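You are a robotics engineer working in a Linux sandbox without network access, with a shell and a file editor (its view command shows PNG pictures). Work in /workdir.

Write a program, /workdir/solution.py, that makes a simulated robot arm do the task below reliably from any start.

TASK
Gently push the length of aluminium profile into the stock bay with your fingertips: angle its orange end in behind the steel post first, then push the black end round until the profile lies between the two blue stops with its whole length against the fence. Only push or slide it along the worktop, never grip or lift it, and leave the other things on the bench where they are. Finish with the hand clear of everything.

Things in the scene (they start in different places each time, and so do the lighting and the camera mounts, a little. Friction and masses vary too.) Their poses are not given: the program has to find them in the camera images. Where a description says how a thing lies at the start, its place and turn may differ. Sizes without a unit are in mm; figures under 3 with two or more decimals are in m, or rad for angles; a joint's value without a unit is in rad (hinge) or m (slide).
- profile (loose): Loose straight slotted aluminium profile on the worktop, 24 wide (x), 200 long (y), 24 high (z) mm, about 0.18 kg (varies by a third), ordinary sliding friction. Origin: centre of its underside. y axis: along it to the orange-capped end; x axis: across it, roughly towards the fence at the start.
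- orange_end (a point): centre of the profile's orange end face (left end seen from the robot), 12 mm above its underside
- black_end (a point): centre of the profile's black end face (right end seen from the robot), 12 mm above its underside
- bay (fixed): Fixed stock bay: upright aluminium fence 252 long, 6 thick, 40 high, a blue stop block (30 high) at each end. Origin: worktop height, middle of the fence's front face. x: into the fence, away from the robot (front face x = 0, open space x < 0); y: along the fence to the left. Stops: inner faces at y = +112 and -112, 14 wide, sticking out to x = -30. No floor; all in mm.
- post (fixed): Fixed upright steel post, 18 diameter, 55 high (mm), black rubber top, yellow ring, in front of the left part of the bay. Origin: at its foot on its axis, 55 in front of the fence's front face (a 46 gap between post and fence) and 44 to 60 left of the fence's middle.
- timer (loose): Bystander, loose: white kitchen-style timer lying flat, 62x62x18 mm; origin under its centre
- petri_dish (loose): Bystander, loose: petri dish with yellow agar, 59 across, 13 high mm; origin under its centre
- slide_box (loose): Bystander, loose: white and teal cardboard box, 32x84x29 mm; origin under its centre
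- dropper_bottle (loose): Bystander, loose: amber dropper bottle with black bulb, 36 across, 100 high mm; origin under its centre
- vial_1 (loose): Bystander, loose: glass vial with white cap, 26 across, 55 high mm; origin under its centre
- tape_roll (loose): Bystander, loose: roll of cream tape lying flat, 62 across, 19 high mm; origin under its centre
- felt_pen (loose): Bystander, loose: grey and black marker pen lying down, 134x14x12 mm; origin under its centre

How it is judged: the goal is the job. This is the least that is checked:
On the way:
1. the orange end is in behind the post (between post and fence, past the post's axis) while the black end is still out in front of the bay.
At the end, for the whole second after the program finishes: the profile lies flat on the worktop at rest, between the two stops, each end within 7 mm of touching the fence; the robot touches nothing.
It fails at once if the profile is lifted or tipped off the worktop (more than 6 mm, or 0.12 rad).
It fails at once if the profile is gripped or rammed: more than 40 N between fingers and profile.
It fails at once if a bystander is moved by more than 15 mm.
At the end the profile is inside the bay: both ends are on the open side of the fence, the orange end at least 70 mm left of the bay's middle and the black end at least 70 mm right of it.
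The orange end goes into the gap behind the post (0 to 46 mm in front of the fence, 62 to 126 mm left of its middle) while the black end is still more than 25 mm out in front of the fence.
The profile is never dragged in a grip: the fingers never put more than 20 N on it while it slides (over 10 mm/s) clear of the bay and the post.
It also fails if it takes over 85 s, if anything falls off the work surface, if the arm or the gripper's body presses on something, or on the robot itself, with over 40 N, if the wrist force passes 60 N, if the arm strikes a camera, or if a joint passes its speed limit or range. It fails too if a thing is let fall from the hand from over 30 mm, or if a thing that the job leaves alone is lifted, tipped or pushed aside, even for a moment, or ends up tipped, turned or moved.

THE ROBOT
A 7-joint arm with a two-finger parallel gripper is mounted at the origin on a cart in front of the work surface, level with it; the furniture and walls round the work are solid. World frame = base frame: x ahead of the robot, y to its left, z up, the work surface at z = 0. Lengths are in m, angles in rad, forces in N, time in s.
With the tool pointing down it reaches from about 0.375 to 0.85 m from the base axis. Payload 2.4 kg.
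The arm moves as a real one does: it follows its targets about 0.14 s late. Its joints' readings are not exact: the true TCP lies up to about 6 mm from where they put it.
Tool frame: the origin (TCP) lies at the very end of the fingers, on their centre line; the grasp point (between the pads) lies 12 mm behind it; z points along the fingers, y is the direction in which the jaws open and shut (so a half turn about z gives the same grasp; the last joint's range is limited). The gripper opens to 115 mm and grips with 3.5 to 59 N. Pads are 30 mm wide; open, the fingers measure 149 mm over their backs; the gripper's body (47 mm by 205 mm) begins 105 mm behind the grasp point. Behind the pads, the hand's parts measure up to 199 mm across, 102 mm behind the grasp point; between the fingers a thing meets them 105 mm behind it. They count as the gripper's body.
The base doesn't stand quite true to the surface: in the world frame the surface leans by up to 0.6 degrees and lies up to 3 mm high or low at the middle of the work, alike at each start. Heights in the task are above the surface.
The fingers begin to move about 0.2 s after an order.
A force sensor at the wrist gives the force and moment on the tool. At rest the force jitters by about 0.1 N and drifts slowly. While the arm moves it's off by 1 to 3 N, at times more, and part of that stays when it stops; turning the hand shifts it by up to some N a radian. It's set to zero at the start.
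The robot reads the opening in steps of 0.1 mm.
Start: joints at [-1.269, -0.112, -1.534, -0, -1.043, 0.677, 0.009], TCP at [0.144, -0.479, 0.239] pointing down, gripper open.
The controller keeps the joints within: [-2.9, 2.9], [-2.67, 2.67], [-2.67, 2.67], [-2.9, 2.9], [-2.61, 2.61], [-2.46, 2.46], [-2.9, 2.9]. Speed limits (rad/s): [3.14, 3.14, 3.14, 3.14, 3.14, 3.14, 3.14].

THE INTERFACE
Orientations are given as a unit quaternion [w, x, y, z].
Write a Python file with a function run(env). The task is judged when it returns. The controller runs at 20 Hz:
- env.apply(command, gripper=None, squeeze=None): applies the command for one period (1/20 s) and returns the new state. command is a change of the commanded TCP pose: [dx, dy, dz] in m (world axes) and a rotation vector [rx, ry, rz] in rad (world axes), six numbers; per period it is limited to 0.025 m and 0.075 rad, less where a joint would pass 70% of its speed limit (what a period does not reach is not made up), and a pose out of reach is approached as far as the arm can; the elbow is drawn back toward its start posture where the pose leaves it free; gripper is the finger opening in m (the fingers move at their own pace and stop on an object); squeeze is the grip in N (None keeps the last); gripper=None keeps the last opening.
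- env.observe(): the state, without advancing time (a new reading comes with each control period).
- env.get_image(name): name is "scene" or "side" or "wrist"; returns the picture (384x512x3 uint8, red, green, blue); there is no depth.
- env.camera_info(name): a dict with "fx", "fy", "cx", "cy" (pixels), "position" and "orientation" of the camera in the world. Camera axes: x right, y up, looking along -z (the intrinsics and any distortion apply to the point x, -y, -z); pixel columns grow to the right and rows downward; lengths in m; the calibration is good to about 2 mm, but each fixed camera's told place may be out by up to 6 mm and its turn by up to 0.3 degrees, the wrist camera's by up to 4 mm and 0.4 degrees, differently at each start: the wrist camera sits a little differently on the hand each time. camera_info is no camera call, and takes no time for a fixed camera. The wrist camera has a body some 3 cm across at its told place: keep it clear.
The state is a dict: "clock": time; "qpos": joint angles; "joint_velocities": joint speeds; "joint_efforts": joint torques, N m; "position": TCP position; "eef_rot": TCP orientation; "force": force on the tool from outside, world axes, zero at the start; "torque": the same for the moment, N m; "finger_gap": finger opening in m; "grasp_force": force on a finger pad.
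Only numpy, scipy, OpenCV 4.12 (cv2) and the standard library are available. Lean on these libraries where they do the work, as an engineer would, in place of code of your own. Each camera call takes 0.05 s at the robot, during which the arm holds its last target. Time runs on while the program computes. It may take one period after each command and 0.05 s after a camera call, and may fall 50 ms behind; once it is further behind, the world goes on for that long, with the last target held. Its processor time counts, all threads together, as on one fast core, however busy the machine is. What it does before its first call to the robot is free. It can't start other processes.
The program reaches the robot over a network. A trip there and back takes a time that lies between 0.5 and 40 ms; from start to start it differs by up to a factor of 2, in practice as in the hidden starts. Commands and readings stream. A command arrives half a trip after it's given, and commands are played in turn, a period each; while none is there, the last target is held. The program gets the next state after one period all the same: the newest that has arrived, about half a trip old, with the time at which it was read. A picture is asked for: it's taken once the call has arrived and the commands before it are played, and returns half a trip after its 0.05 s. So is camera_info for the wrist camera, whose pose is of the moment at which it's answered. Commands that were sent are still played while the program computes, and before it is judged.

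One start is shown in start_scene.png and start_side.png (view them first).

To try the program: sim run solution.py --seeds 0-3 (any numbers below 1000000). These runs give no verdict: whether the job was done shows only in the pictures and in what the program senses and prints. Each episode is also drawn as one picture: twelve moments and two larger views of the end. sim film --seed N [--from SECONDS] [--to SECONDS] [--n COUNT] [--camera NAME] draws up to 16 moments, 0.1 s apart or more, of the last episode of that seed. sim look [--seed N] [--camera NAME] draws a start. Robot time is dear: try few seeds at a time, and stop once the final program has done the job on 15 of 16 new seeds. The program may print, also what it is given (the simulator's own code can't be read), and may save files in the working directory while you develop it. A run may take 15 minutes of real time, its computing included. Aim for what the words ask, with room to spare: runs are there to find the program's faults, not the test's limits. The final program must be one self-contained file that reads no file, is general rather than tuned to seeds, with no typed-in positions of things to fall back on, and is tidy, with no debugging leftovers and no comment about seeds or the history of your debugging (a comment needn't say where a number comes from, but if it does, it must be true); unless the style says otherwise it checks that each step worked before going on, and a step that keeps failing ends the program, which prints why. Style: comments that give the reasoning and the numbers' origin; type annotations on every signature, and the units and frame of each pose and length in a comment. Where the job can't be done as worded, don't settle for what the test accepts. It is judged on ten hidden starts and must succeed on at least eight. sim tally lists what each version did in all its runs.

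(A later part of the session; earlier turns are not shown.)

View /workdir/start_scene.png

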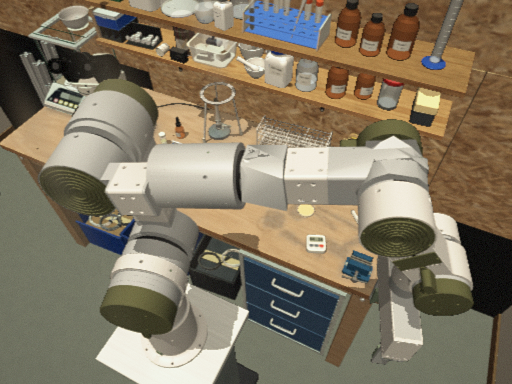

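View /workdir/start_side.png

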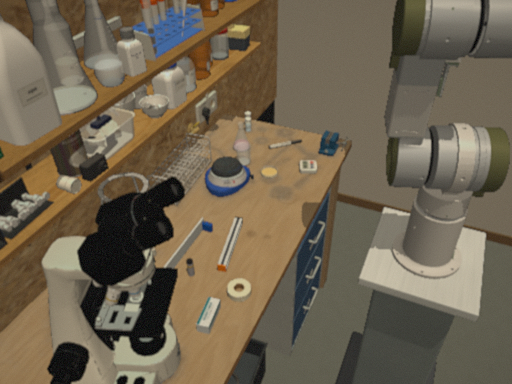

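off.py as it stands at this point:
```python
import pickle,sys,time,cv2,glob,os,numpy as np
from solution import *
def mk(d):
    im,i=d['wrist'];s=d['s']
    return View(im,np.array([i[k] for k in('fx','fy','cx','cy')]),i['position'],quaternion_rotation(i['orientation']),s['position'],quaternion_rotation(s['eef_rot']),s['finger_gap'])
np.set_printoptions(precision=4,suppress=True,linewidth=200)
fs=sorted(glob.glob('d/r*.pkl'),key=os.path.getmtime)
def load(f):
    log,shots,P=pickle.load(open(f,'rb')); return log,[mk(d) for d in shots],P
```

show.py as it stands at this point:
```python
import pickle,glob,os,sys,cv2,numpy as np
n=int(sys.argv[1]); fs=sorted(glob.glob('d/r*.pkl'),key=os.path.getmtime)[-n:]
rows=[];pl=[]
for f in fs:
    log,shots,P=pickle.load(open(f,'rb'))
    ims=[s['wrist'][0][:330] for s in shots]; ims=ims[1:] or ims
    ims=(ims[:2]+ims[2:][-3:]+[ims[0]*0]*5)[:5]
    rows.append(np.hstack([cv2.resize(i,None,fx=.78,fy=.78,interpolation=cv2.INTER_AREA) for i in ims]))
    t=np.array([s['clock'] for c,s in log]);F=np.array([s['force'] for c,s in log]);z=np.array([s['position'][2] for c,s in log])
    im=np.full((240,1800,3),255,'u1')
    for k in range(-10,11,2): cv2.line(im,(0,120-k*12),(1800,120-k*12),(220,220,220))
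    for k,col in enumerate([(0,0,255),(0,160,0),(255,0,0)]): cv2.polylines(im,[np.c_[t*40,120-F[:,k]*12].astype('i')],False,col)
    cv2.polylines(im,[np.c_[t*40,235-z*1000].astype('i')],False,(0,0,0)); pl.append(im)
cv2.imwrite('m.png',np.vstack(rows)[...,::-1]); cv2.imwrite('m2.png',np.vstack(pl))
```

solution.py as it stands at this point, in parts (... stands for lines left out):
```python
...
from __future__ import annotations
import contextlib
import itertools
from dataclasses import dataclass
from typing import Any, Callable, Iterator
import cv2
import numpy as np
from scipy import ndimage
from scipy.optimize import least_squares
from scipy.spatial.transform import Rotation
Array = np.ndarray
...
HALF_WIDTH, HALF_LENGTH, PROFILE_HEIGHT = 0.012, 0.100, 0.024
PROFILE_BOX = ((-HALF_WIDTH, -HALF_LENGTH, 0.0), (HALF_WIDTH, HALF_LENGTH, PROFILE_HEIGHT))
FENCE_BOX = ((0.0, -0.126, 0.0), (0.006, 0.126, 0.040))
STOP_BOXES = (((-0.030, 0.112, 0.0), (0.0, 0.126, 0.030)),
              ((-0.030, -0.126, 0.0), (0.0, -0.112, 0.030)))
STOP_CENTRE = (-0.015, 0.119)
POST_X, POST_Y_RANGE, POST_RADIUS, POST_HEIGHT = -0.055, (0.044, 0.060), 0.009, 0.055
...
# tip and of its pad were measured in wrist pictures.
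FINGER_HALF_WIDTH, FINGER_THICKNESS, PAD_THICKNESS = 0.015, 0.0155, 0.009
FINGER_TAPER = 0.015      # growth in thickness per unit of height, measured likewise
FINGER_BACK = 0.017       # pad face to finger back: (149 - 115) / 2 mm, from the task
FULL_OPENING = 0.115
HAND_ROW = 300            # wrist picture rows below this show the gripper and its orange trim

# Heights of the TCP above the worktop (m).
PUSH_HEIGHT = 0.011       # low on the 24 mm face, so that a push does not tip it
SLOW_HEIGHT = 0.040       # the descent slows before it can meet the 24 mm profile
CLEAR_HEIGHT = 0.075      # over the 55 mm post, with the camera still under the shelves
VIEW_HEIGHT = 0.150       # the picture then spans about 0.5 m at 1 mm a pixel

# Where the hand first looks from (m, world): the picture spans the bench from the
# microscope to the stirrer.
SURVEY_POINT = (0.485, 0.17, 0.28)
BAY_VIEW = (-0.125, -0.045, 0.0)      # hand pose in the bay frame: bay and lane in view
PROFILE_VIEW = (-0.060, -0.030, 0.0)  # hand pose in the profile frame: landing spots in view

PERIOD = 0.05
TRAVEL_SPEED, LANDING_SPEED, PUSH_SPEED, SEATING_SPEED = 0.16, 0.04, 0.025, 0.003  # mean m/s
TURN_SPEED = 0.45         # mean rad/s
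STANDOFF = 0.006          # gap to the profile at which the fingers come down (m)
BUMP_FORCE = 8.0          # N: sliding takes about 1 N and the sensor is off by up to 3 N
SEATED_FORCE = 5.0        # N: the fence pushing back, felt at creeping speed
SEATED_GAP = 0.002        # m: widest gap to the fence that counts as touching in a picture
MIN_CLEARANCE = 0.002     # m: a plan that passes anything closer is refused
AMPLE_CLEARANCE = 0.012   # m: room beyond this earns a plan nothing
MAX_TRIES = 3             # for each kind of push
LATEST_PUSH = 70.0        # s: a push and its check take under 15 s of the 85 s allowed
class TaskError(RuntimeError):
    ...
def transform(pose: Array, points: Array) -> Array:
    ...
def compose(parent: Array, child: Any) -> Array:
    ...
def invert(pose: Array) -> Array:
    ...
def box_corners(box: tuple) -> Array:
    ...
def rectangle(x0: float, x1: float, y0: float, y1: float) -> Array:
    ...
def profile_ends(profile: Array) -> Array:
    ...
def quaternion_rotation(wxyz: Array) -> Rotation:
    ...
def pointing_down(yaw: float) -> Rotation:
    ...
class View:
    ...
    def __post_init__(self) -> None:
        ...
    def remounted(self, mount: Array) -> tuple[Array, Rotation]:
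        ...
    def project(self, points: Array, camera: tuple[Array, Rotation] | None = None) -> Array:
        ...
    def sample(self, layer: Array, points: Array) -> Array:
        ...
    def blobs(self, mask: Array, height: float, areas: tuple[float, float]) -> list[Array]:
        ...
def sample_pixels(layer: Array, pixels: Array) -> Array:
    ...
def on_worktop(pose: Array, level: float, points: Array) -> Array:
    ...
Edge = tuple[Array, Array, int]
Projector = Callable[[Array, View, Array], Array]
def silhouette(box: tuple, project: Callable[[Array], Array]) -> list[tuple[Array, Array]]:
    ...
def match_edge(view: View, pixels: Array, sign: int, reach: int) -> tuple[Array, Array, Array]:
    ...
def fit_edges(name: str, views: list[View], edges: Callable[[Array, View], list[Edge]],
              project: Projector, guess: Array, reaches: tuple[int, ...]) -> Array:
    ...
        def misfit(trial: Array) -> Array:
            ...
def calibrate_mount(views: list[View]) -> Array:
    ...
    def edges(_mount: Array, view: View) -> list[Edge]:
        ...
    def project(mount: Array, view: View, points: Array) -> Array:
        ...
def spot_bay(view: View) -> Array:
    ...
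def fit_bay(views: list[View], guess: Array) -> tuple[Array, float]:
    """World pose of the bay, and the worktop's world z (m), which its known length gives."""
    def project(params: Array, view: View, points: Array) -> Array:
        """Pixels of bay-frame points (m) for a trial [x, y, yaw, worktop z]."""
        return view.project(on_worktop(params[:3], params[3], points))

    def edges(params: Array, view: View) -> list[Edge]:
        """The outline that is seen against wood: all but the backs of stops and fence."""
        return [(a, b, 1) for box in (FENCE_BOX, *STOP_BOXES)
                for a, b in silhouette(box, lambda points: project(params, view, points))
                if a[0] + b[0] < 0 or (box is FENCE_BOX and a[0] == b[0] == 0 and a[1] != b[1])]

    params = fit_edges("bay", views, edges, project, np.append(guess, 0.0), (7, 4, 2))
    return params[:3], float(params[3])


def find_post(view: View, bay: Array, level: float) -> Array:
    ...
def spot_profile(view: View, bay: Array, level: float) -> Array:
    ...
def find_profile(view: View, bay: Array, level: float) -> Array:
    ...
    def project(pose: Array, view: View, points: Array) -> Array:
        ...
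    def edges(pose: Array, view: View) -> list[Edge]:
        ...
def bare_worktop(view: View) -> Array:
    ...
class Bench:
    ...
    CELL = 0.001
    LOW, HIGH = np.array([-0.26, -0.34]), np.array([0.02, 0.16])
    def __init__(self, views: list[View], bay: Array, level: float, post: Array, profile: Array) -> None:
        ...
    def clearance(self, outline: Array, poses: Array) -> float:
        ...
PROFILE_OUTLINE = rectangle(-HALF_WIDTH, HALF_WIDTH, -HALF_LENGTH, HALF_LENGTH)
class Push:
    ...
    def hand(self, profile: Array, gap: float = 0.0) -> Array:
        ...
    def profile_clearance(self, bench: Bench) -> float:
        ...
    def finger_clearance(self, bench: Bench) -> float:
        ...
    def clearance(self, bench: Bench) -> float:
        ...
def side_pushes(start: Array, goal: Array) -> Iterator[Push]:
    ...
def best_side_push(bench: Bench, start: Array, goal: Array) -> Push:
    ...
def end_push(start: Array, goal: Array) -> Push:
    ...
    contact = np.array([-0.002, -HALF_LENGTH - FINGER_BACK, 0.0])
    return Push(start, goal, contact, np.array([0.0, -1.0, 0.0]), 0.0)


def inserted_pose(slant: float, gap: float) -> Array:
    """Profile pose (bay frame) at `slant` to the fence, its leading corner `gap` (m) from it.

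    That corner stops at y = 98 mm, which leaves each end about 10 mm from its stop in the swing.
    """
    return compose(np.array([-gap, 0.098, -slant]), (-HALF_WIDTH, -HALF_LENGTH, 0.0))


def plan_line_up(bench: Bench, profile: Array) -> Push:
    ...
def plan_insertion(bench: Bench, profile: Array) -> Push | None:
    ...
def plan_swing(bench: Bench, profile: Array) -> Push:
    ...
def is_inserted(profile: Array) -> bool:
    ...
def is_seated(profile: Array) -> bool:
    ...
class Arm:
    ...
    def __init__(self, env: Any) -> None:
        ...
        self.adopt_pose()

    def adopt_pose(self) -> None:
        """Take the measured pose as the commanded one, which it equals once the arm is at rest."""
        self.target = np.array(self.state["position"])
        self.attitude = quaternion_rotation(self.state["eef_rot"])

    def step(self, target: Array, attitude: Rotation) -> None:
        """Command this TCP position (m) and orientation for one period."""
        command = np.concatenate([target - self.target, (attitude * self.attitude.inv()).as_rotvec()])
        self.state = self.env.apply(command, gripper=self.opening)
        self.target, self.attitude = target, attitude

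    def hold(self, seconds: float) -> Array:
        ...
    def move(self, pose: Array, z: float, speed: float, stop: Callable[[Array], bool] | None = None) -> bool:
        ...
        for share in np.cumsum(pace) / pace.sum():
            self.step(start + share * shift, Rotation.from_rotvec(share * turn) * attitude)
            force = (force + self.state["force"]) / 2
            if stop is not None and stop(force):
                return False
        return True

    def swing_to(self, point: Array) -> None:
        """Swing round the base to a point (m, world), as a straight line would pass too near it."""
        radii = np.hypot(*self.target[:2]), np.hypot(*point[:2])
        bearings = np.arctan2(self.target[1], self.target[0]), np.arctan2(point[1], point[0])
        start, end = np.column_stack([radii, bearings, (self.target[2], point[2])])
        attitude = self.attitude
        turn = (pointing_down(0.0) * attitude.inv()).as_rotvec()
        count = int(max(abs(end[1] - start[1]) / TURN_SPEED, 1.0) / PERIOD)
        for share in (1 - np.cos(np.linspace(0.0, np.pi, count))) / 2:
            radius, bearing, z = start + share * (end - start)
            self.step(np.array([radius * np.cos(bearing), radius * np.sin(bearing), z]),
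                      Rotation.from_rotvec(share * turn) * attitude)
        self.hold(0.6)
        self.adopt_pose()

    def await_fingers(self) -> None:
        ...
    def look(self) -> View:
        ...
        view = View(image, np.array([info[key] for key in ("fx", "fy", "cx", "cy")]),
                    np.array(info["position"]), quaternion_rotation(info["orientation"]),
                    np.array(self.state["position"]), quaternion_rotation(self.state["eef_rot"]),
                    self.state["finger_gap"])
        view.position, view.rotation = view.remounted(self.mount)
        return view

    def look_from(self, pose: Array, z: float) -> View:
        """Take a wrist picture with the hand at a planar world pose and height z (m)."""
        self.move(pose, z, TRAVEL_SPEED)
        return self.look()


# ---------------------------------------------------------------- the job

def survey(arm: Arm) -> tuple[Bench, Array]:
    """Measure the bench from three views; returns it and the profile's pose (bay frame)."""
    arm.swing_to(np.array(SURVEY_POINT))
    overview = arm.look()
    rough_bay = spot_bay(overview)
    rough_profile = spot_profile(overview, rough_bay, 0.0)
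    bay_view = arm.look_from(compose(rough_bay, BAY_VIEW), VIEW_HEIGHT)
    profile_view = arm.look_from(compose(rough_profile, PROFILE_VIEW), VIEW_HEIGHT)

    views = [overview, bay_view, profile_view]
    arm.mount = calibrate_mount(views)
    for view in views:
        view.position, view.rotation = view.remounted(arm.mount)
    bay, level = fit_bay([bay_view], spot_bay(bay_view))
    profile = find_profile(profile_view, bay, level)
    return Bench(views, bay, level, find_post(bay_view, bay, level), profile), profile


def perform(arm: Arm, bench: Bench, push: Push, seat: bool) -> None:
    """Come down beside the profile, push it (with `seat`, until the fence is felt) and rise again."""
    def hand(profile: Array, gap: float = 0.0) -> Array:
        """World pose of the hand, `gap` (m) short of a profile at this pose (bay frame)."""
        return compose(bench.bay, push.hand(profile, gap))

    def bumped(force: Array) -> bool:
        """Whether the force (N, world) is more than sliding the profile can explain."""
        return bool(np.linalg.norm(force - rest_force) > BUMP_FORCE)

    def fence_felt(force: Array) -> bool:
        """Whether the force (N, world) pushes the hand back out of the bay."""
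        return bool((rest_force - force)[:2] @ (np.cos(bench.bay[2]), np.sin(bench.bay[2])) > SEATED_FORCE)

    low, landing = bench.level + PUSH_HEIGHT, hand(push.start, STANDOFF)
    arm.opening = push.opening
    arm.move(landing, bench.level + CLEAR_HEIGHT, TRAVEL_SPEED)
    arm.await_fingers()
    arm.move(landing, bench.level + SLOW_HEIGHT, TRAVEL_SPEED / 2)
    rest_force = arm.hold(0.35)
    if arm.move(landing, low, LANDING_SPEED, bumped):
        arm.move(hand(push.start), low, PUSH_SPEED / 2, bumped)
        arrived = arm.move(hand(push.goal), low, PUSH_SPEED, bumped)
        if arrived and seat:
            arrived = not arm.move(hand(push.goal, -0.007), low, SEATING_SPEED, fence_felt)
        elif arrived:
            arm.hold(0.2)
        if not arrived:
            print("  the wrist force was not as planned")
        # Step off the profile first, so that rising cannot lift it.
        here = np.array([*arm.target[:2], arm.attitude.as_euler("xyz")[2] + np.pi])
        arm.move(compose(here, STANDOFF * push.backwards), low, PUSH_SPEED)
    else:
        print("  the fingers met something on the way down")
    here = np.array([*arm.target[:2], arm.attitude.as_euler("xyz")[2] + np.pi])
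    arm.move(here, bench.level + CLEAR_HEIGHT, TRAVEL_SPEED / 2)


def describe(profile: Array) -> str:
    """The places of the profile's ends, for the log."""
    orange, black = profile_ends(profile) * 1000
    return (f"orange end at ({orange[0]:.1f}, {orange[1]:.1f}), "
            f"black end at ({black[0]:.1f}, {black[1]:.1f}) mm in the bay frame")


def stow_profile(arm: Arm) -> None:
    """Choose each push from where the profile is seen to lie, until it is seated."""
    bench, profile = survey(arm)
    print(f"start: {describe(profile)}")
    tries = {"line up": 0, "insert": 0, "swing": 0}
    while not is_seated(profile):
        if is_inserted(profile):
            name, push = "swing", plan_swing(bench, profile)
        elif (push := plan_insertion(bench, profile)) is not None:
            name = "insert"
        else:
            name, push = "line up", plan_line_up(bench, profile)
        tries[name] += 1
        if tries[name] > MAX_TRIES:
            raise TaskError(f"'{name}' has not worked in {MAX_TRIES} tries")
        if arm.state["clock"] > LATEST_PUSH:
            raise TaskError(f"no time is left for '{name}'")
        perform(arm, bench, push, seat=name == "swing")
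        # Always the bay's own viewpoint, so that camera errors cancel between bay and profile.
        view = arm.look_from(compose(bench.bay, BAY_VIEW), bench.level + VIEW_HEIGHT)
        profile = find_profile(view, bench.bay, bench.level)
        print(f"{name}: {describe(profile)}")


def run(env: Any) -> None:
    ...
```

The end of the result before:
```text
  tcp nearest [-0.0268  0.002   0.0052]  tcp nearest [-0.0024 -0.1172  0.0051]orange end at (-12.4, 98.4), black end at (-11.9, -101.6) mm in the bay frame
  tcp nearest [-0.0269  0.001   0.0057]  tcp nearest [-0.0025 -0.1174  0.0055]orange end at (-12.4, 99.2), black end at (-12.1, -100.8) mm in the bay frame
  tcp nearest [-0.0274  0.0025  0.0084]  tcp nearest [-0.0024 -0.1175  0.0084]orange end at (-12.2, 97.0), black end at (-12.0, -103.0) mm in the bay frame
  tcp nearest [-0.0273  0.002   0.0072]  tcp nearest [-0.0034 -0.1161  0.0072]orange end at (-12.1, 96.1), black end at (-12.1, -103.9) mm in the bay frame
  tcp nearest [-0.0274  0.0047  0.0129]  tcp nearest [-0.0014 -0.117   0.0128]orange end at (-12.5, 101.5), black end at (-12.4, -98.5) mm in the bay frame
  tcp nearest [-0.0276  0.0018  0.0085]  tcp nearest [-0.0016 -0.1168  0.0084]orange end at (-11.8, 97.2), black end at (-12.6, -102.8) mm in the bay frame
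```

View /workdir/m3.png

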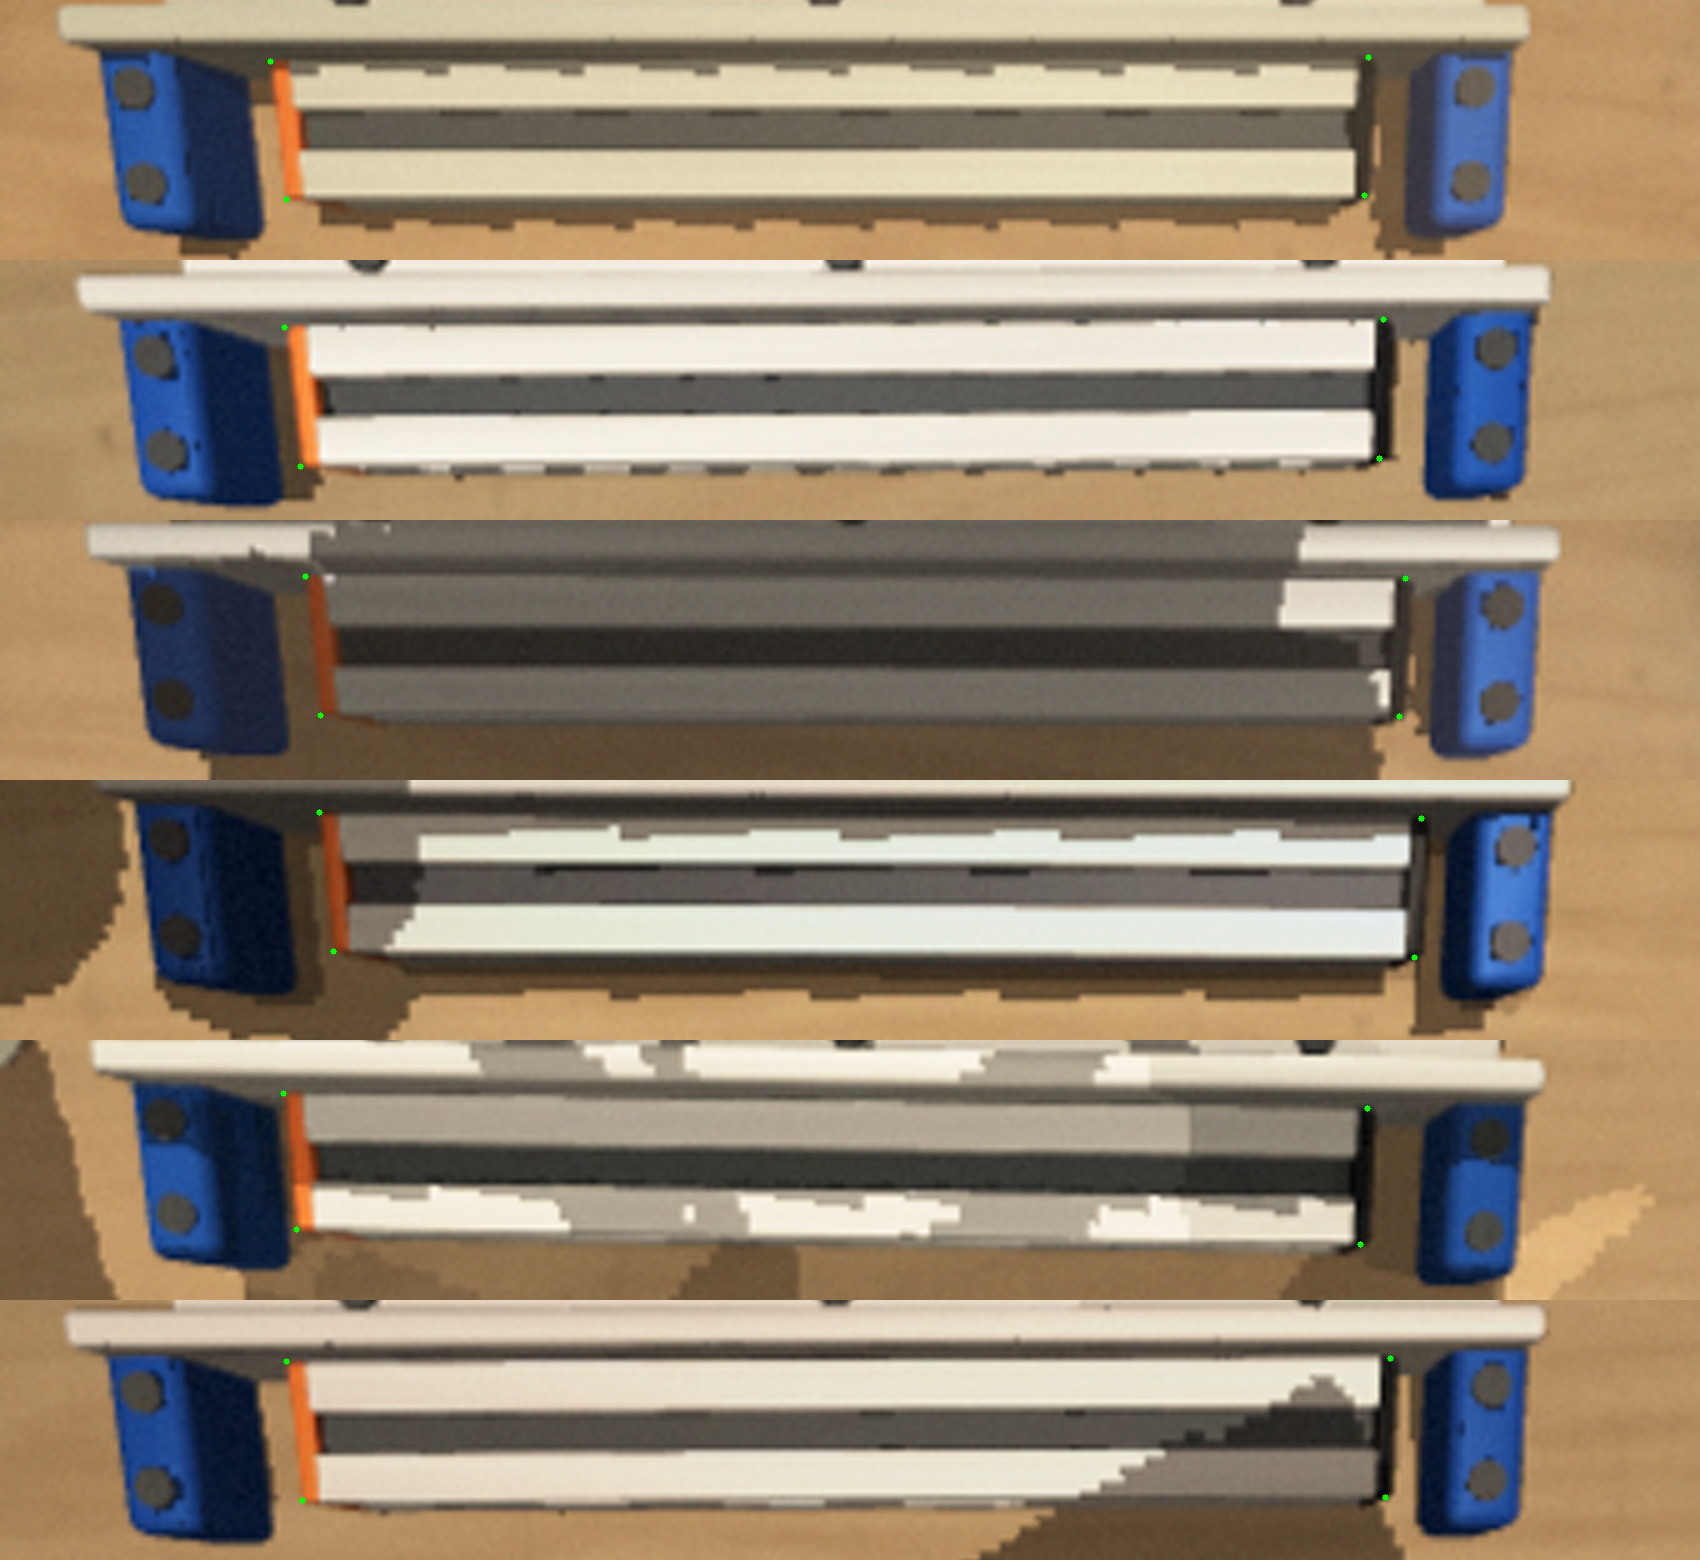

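```bash
cd /workdir; python3 - <<'E'
s=open('solution.py').read()
def rep(a,b):
    global s
    assert s.count(a)==1,a
    s=s.replace(a,b)
rep("SURVEY_POINT = (0.485, 0.17, 0.28)","SURVEY_POSE, SURVEY_HEIGHT = (0.47, 0.17, 0.0), 0.28")
rep("# Where the hand first looks from (m, world): the picture spans the bench from the\n# microscope to the stirrer.","# Hand pose and height (world) for the first look: the picture spans the bench from\n# the microscope to the stirrer.")
rep('''landing spots in view
''','''landing spots in view
VIEW_NUDGES = ((0.0, 0.0, 0.0), (-0.02, 0.03, 0.0), (0.02, -0.03, 0.0))  # hand frame, tried in turn
''')
rep("y = 98 mm, which leaves each end about 10 mm","y = 99 mm, which leaves each end roughly 10 mm")
rep("[-gap, 0.098, -slant]","[-gap, 0.099, -slant]")
rep('''    return params[:3], float(params[3])''','''    # The task allows 3 mm for the surface, 0.6 degrees of lean and 6 mm for the arm.
    if abs(params[3]) > 0.012:
        raise TaskError(f"the bay's size puts the worktop at an unlikely z = {params[3] * 1000:.0f} mm")
    return params[:3], float(params[3])''')
rep('''    def step(self, target''','''    def pose(self) -> Array:
        """The commanded planar pose of the hand (world)."""
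        ahead = self.attitude.apply([-1.0, 0.0, 0.0])
        return np.array([*self.target[:2], np.arctan2(ahead[1], ahead[0])])

    def step(self, target''')
rep('''    def swing_to(self, point: Array) -> None:
        """Swing round the base to a point (m, world), as a straight line would pass too near it."""
        radii = np.hypot(*self.target[:2]), np.hypot(*point[:2])
        bearings = np.arctan2(self.target[1], self.target[0]), np.arctan2(point[1], point[0])
        start, end = np.column_stack([radii, bearings, (self.target[2], point[2])])
        attitude = self.attitude
        turn = (pointing_down(0.0) * attitude.inv()).as_rotvec()''','''    def arc_to(self, pose: Array, z: float) -> None:
        """Go round the base to a planar hand pose at height z (m); a line would pass too near it."""
        start, end = (np.array([np.hypot(x, y), np.arctan2(y, x), height])
                      for x, y, height in (self.target, (*pose[:2], z)))
        attitude = self.attitude
        turn = (pointing_down(pose[2]) * attitude.inv()).as_rotvec()''')
rep("radius, bearing, z = start","radius, bearing, height = start")
rep("radius * np.sin(bearing), z])","radius * np.sin(bearing), height])")
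rep('''    def look_from(self, pose: Array, z: float) -> View:
        """Take a wrist picture with the hand at a planar world pose and height z (m)."""
        self.move(pose, z, TRAVEL_SPEED)
        return self.look()
''','''    def measure(self, pose: Array, z: float, read: Callable[[View], Any]) -> tuple[View, Any]:
        """Look from a planar hand pose at height z (m) and `read` the picture; returns both.

        If it cannot be read, a finger or a shadow may be to blame, so the hand shifts a little.
        """
        for nudge in VIEW_NUDGES:
            self.move(compose(pose, nudge), z, TRAVEL_SPEED)
            view = self.look()
            try:
                return view, read(view)
            except TaskError as error:
                reason = error
        raise TaskError(f"{reason} (from {len(VIEW_NUDGES)} viewpoints)")
''')
a=s.index("    arm.swing_to(");b=s.index("    views = [overview")
s=s[:a]+'''    arm.arc_to(np.array(SURVEY_POSE), SURVEY_HEIGHT)
    overview, (rough_bay, rough_profile) = arm.measure(
        np.array(SURVEY_POSE), SURVEY_HEIGHT, lambda view: (spot_bay(view), spot_profile(view, spot_bay(view), 0.0)))
    bay_view, _ = arm.measure(compose(rough_bay, BAY_VIEW), VIEW_HEIGHT, spot_bay)
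    profile_view, _ = arm.measure(compose(rough_profile, PROFILE_VIEW), VIEW_HEIGHT,
                                  lambda view: spot_profile(view, rough_bay, 0.0))

'''+s[b:]
a=s.index("    if arm.move(landing, low, LANDING_SPEED");b=s.index("def describe")
s=s[:a]+'''    if not arm.move(landing, low, LANDING_SPEED, bumped):
        print("  the fingers met something on the way down")
    else:
        if not (arm.move(hand(push.start), low, PUSH_SPEED / 2, bumped)
                and arm.move(hand(push.goal), low, PUSH_SPEED, bumped)):
            print("  the push met resistance and was cut short")
        elif not seat:
            arm.hold(0.2)
        # The goal is 2 mm short of the fence; creep up to 5 mm past where the fence should be.
        elif arm.move(hand(push.goal, -0.007), low, SEATING_SPEED, fence_felt):
            print("  the fence was not felt")
        # Step off the profile first, so that rising cannot lift it.
        arm.move(compose(arm.pose(), STANDOFF * push.backwards), low, PUSH_SPEED)
    arm.move(arm.pose(), bench.level + CLEAR_HEIGHT, TRAVEL_SPEED / 2)


'''+s[b:]
rep('''        view = arm.look_from(compose(bench.bay, BAY_VIEW), bench.level + VIEW_HEIGHT)
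        profile = find_profile(view, bench.bay, bench.level)
''','''        _, profile = arm.measure(compose(bench.bay, BAY_VIEW), VIEW_HEIGHT,
                                 lambda view: find_profile(view, bench.bay, bench.level))
''')
rep("# Heights of the TCP above the worktop (m).","# Heights of the TCP above the worktop (m); for looking, the world's z = 0 is near enough.")
open('solution.py','w').write(s)
E
cat > clut.py <<'E'
from off import *
a=[]
for f in fs[-int(sys.argv[1]):]:
    log,V,P=load(f)
    if len(V)<3: continue
    V=V[:3];m=calibrate_mount(V)
    for v in V: v.position,v.rotation=v.remounted(m)
    b,lv=fit_bay([V[1]],spot_bay(V[1]));p=find_profile(V[2],b,lv);B=Bench(V,b,lv,find_post(V[1],b,lv),p)
    im=V[1].image.copy(); im[~bare_worktop(V[1])]//=2; im[~bare_worktop(V[1]),2]+=120
    c=np.dstack([(np.clip(B.room*8000+30,0,255)*~B.clutter).astype('u1')]*3)
    for q,_,_ in P:
        for pose in (q['start'],q['goal']):
            for u in ((transform(pose,PROFILE_OUTLINE)-B.LOW)*1000).astype(int): c[min(u[0],279),u[1]]=(255,0,0)
    a.append(np.hstack([im[:280],c[::-1,::-1][:280]]))
a+= [a[0]*0]*(len(a)%2)
cv2.imwrite('m3.png',np.vstack([np.hstack(a[i:i+2]) for i in range(0,len(a),2)])[...,::-1])
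E
cat solution.py rec.py > dev.py; echo "TOUCH=0" >> dev.py; sim run dev.py --seeds 35,45,52,47,65 | grep -v drawn; fs=$(ls d/r*|wc -l); python3 clut.py 12; python3 show.py 5
```

View /workdir/m3.png

View /workdir/m.png

View /workdir/m2.png

```text
seed 35: ran (33.78 s, 0.24 s of it while the program computed)
  peaks (forces smoothed over 0.04 s; joint_speed as a share of its limit): {'wrist_N': 7.71, 'joint_speed': 0.23}
  printed:
    start: orange end at (-91.4, 16.7), black end at (-118.1, -181.5) mm in the bay frame
       t=7.5 room 18.2/48.8 open 0.096 goal orange end at (-35.8, 7.1), black end at (-77.4, -188.6) mm in the bay frame
    line up: orange end at (-35.9, 4.7), black end at (-78.2, -190.8) mm in the bay frame
       t=14.8 room 5.9/5.9 open 0.000 goal orange end at (-14.7, 101.5), black end at (-57.0, -93.9) mm in the bay frame
    insert: orange end at (-13.0, 102.3), black end at (-56.0, -93.0) mm in the bay frame
       t=24.7 room 7.0/8.4 open 0.041 goal orange end at (-14.0, 99.8), black end at (-14.0, -100.2) mm in the bay frame
    swing: orange end at (-12.3, 97.9), black end at (-12.3, -102.1) mm in the bay frame
    done: the profile lies against the fence between the stops
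    bay [0.6403 0.2104 0.1026] level -0.0029 post [-0.0555  0.0425] mount [-0.0025 -0.0002 -0.0035  0.0083] t 32.3
seed 45: ran (34.42 s, 0.25 s of it while the program computed)
  peaks (forces smoothed over 0.04 s; joint_speed as a share of its limit): {'wrist_N': 7.61, 'joint_speed': 0.23}
  printed:
    start: orange end at (-128.6, 9.0), black end at (-101.5, -189.2) mm in the bay frame
       t=7.6 room 11.4/13.1 open 0.066 goal orange end at (-32.4, 7.1), black end at (-67.1, -189.8) mm in the bay frame
    line up: orange end at (-32.9, 6.1), black end at (-67.2, -190.9) mm in the bay frame
       t=15.4 room 9.0/10.2 open 0.000 goal orange end at (-16.8, 101.1), black end at (-51.1, -96.0) mm in the bay frame
    insert: orange end at (-17.3, 100.8), black end at (-51.4, -96.3) mm in the bay frame
       t=25.2 room 9.0/19.5 open 0.066 goal orange end at (-14.0, 98.8), black end at (-14.0, -101.2) mm in the bay frame
    swing: orange end at (-12.1, 97.5), black end at (-12.0, -102.5) mm in the bay frame
    done: the profile lies against the fence between the stops
    bay [0.5873 0.2961 0.0738] level -0.0027 post [-0.0555  0.0555] mount [-0.002  -0.0001 -0.0021  0.0008] t 33.025
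seed 52: ran (34.63 s, 0.25 s of it while the program computed)
  peaks (forces smoothed over 0.04 s; joint_speed as a share of its limit): {'wrist_N': 8.15, 'joint_speed': 0.23}
  printed:
    start: orange end at (-118.4, 19.1), black end at (-120.3, -180.9) mm in the bay frame
       t=7.4 room 11.2/39.6 open 0.096 goal orange end at (-31.7, 11.1), black end at (-66.4, -185.9) mm in the bay frame
    line up: orange end at (-31.9, 9.7), black end at (-66.9, -187.2) mm in the bay frame
       t=15.7 room 9.0/11.2 open 0.000 goal orange end at (-16.8, 101.1), black end at (-51.8, -95.8) mm in the bay frame
    insert: orange end at (-17.4, 101.4), black end at (-52.5, -95.5) mm in the bay frame
       t=25.3 room 9.0/12.1 open 0.076 goal orange end at (-14.0, 99.3), black end at (-14.0, -100.7) mm in the bay frame
    swing: orange end at (-12.3, 98.9), black end at (-12.4, -101.1) mm in the bay frame
    done: the profile lies against the fence between the stops
    bay [ 0.5912  0.2213 -0.1197] level -0.0029 post [-0.055   0.0585] mount [-0.0027 -0.0007 -0.004   0.0014] t 33.225
seed 47: ran (35.66 s, 0.42 s of it while the program computed)
  peaks (forces smoothed over 0.04 s; joint_speed as a share of its limit): {'wrist_N': 7.95, 'joint_speed': 0.23}
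  printed:
    start: orange end at (-125.0, -8.0), black end at (-101.7, -206.6) mm in the bay frame
       t=7.9 room 11.0/22.5 open 0.086 goal orange end at (-35.5, -10.6), black end at (-70.2, -207.5) mm in the bay frame
    line up: orange end at (-35.7, -11.8), black end at (-70.3, -208.8) mm in the bay frame
       t=15.8 room 8.0/11.2 open 0.000 goal orange end at (-16.8, 101.1), black end at (-51.4, -95.9) mm in the bay frame
    insert: orange end at (-17.6, 100.3), black end at (-52.0, -96.8) mm in the bay frame
       t=26.5 room 9.2/13.9 open 0.066 goal orange end at (-14.0, 98.2), black end at (-14.0, -101.8) mm in the bay frame
    swing: orange end at (-12.0, 97.3), black end at (-11.9, -102.7) mm in the bay frame
    done: the profile lies against the fence between the stops
    bay [ 0.6049  0.3256 -0.0944] level -0.0037 post [-0.0555  0.049 ] mount [ 0.0015 -0.0006 -0.0029  0.0014] t 34.225
seed 65: ran (9.47 s, 0.31 s of it while the program computed)
  peaks (forces smoothed over 0.04 s; joint_speed as a share of its limit): {'wrist_N': 1.74, 'joint_speed': 0.23}
  printed:
    start: orange end at (-103.4, -15.6), black end at (-141.1, -212.0) mm in the bay frame
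    gave up: something stands in the way to the bay, and it may not be moved
5 run
```

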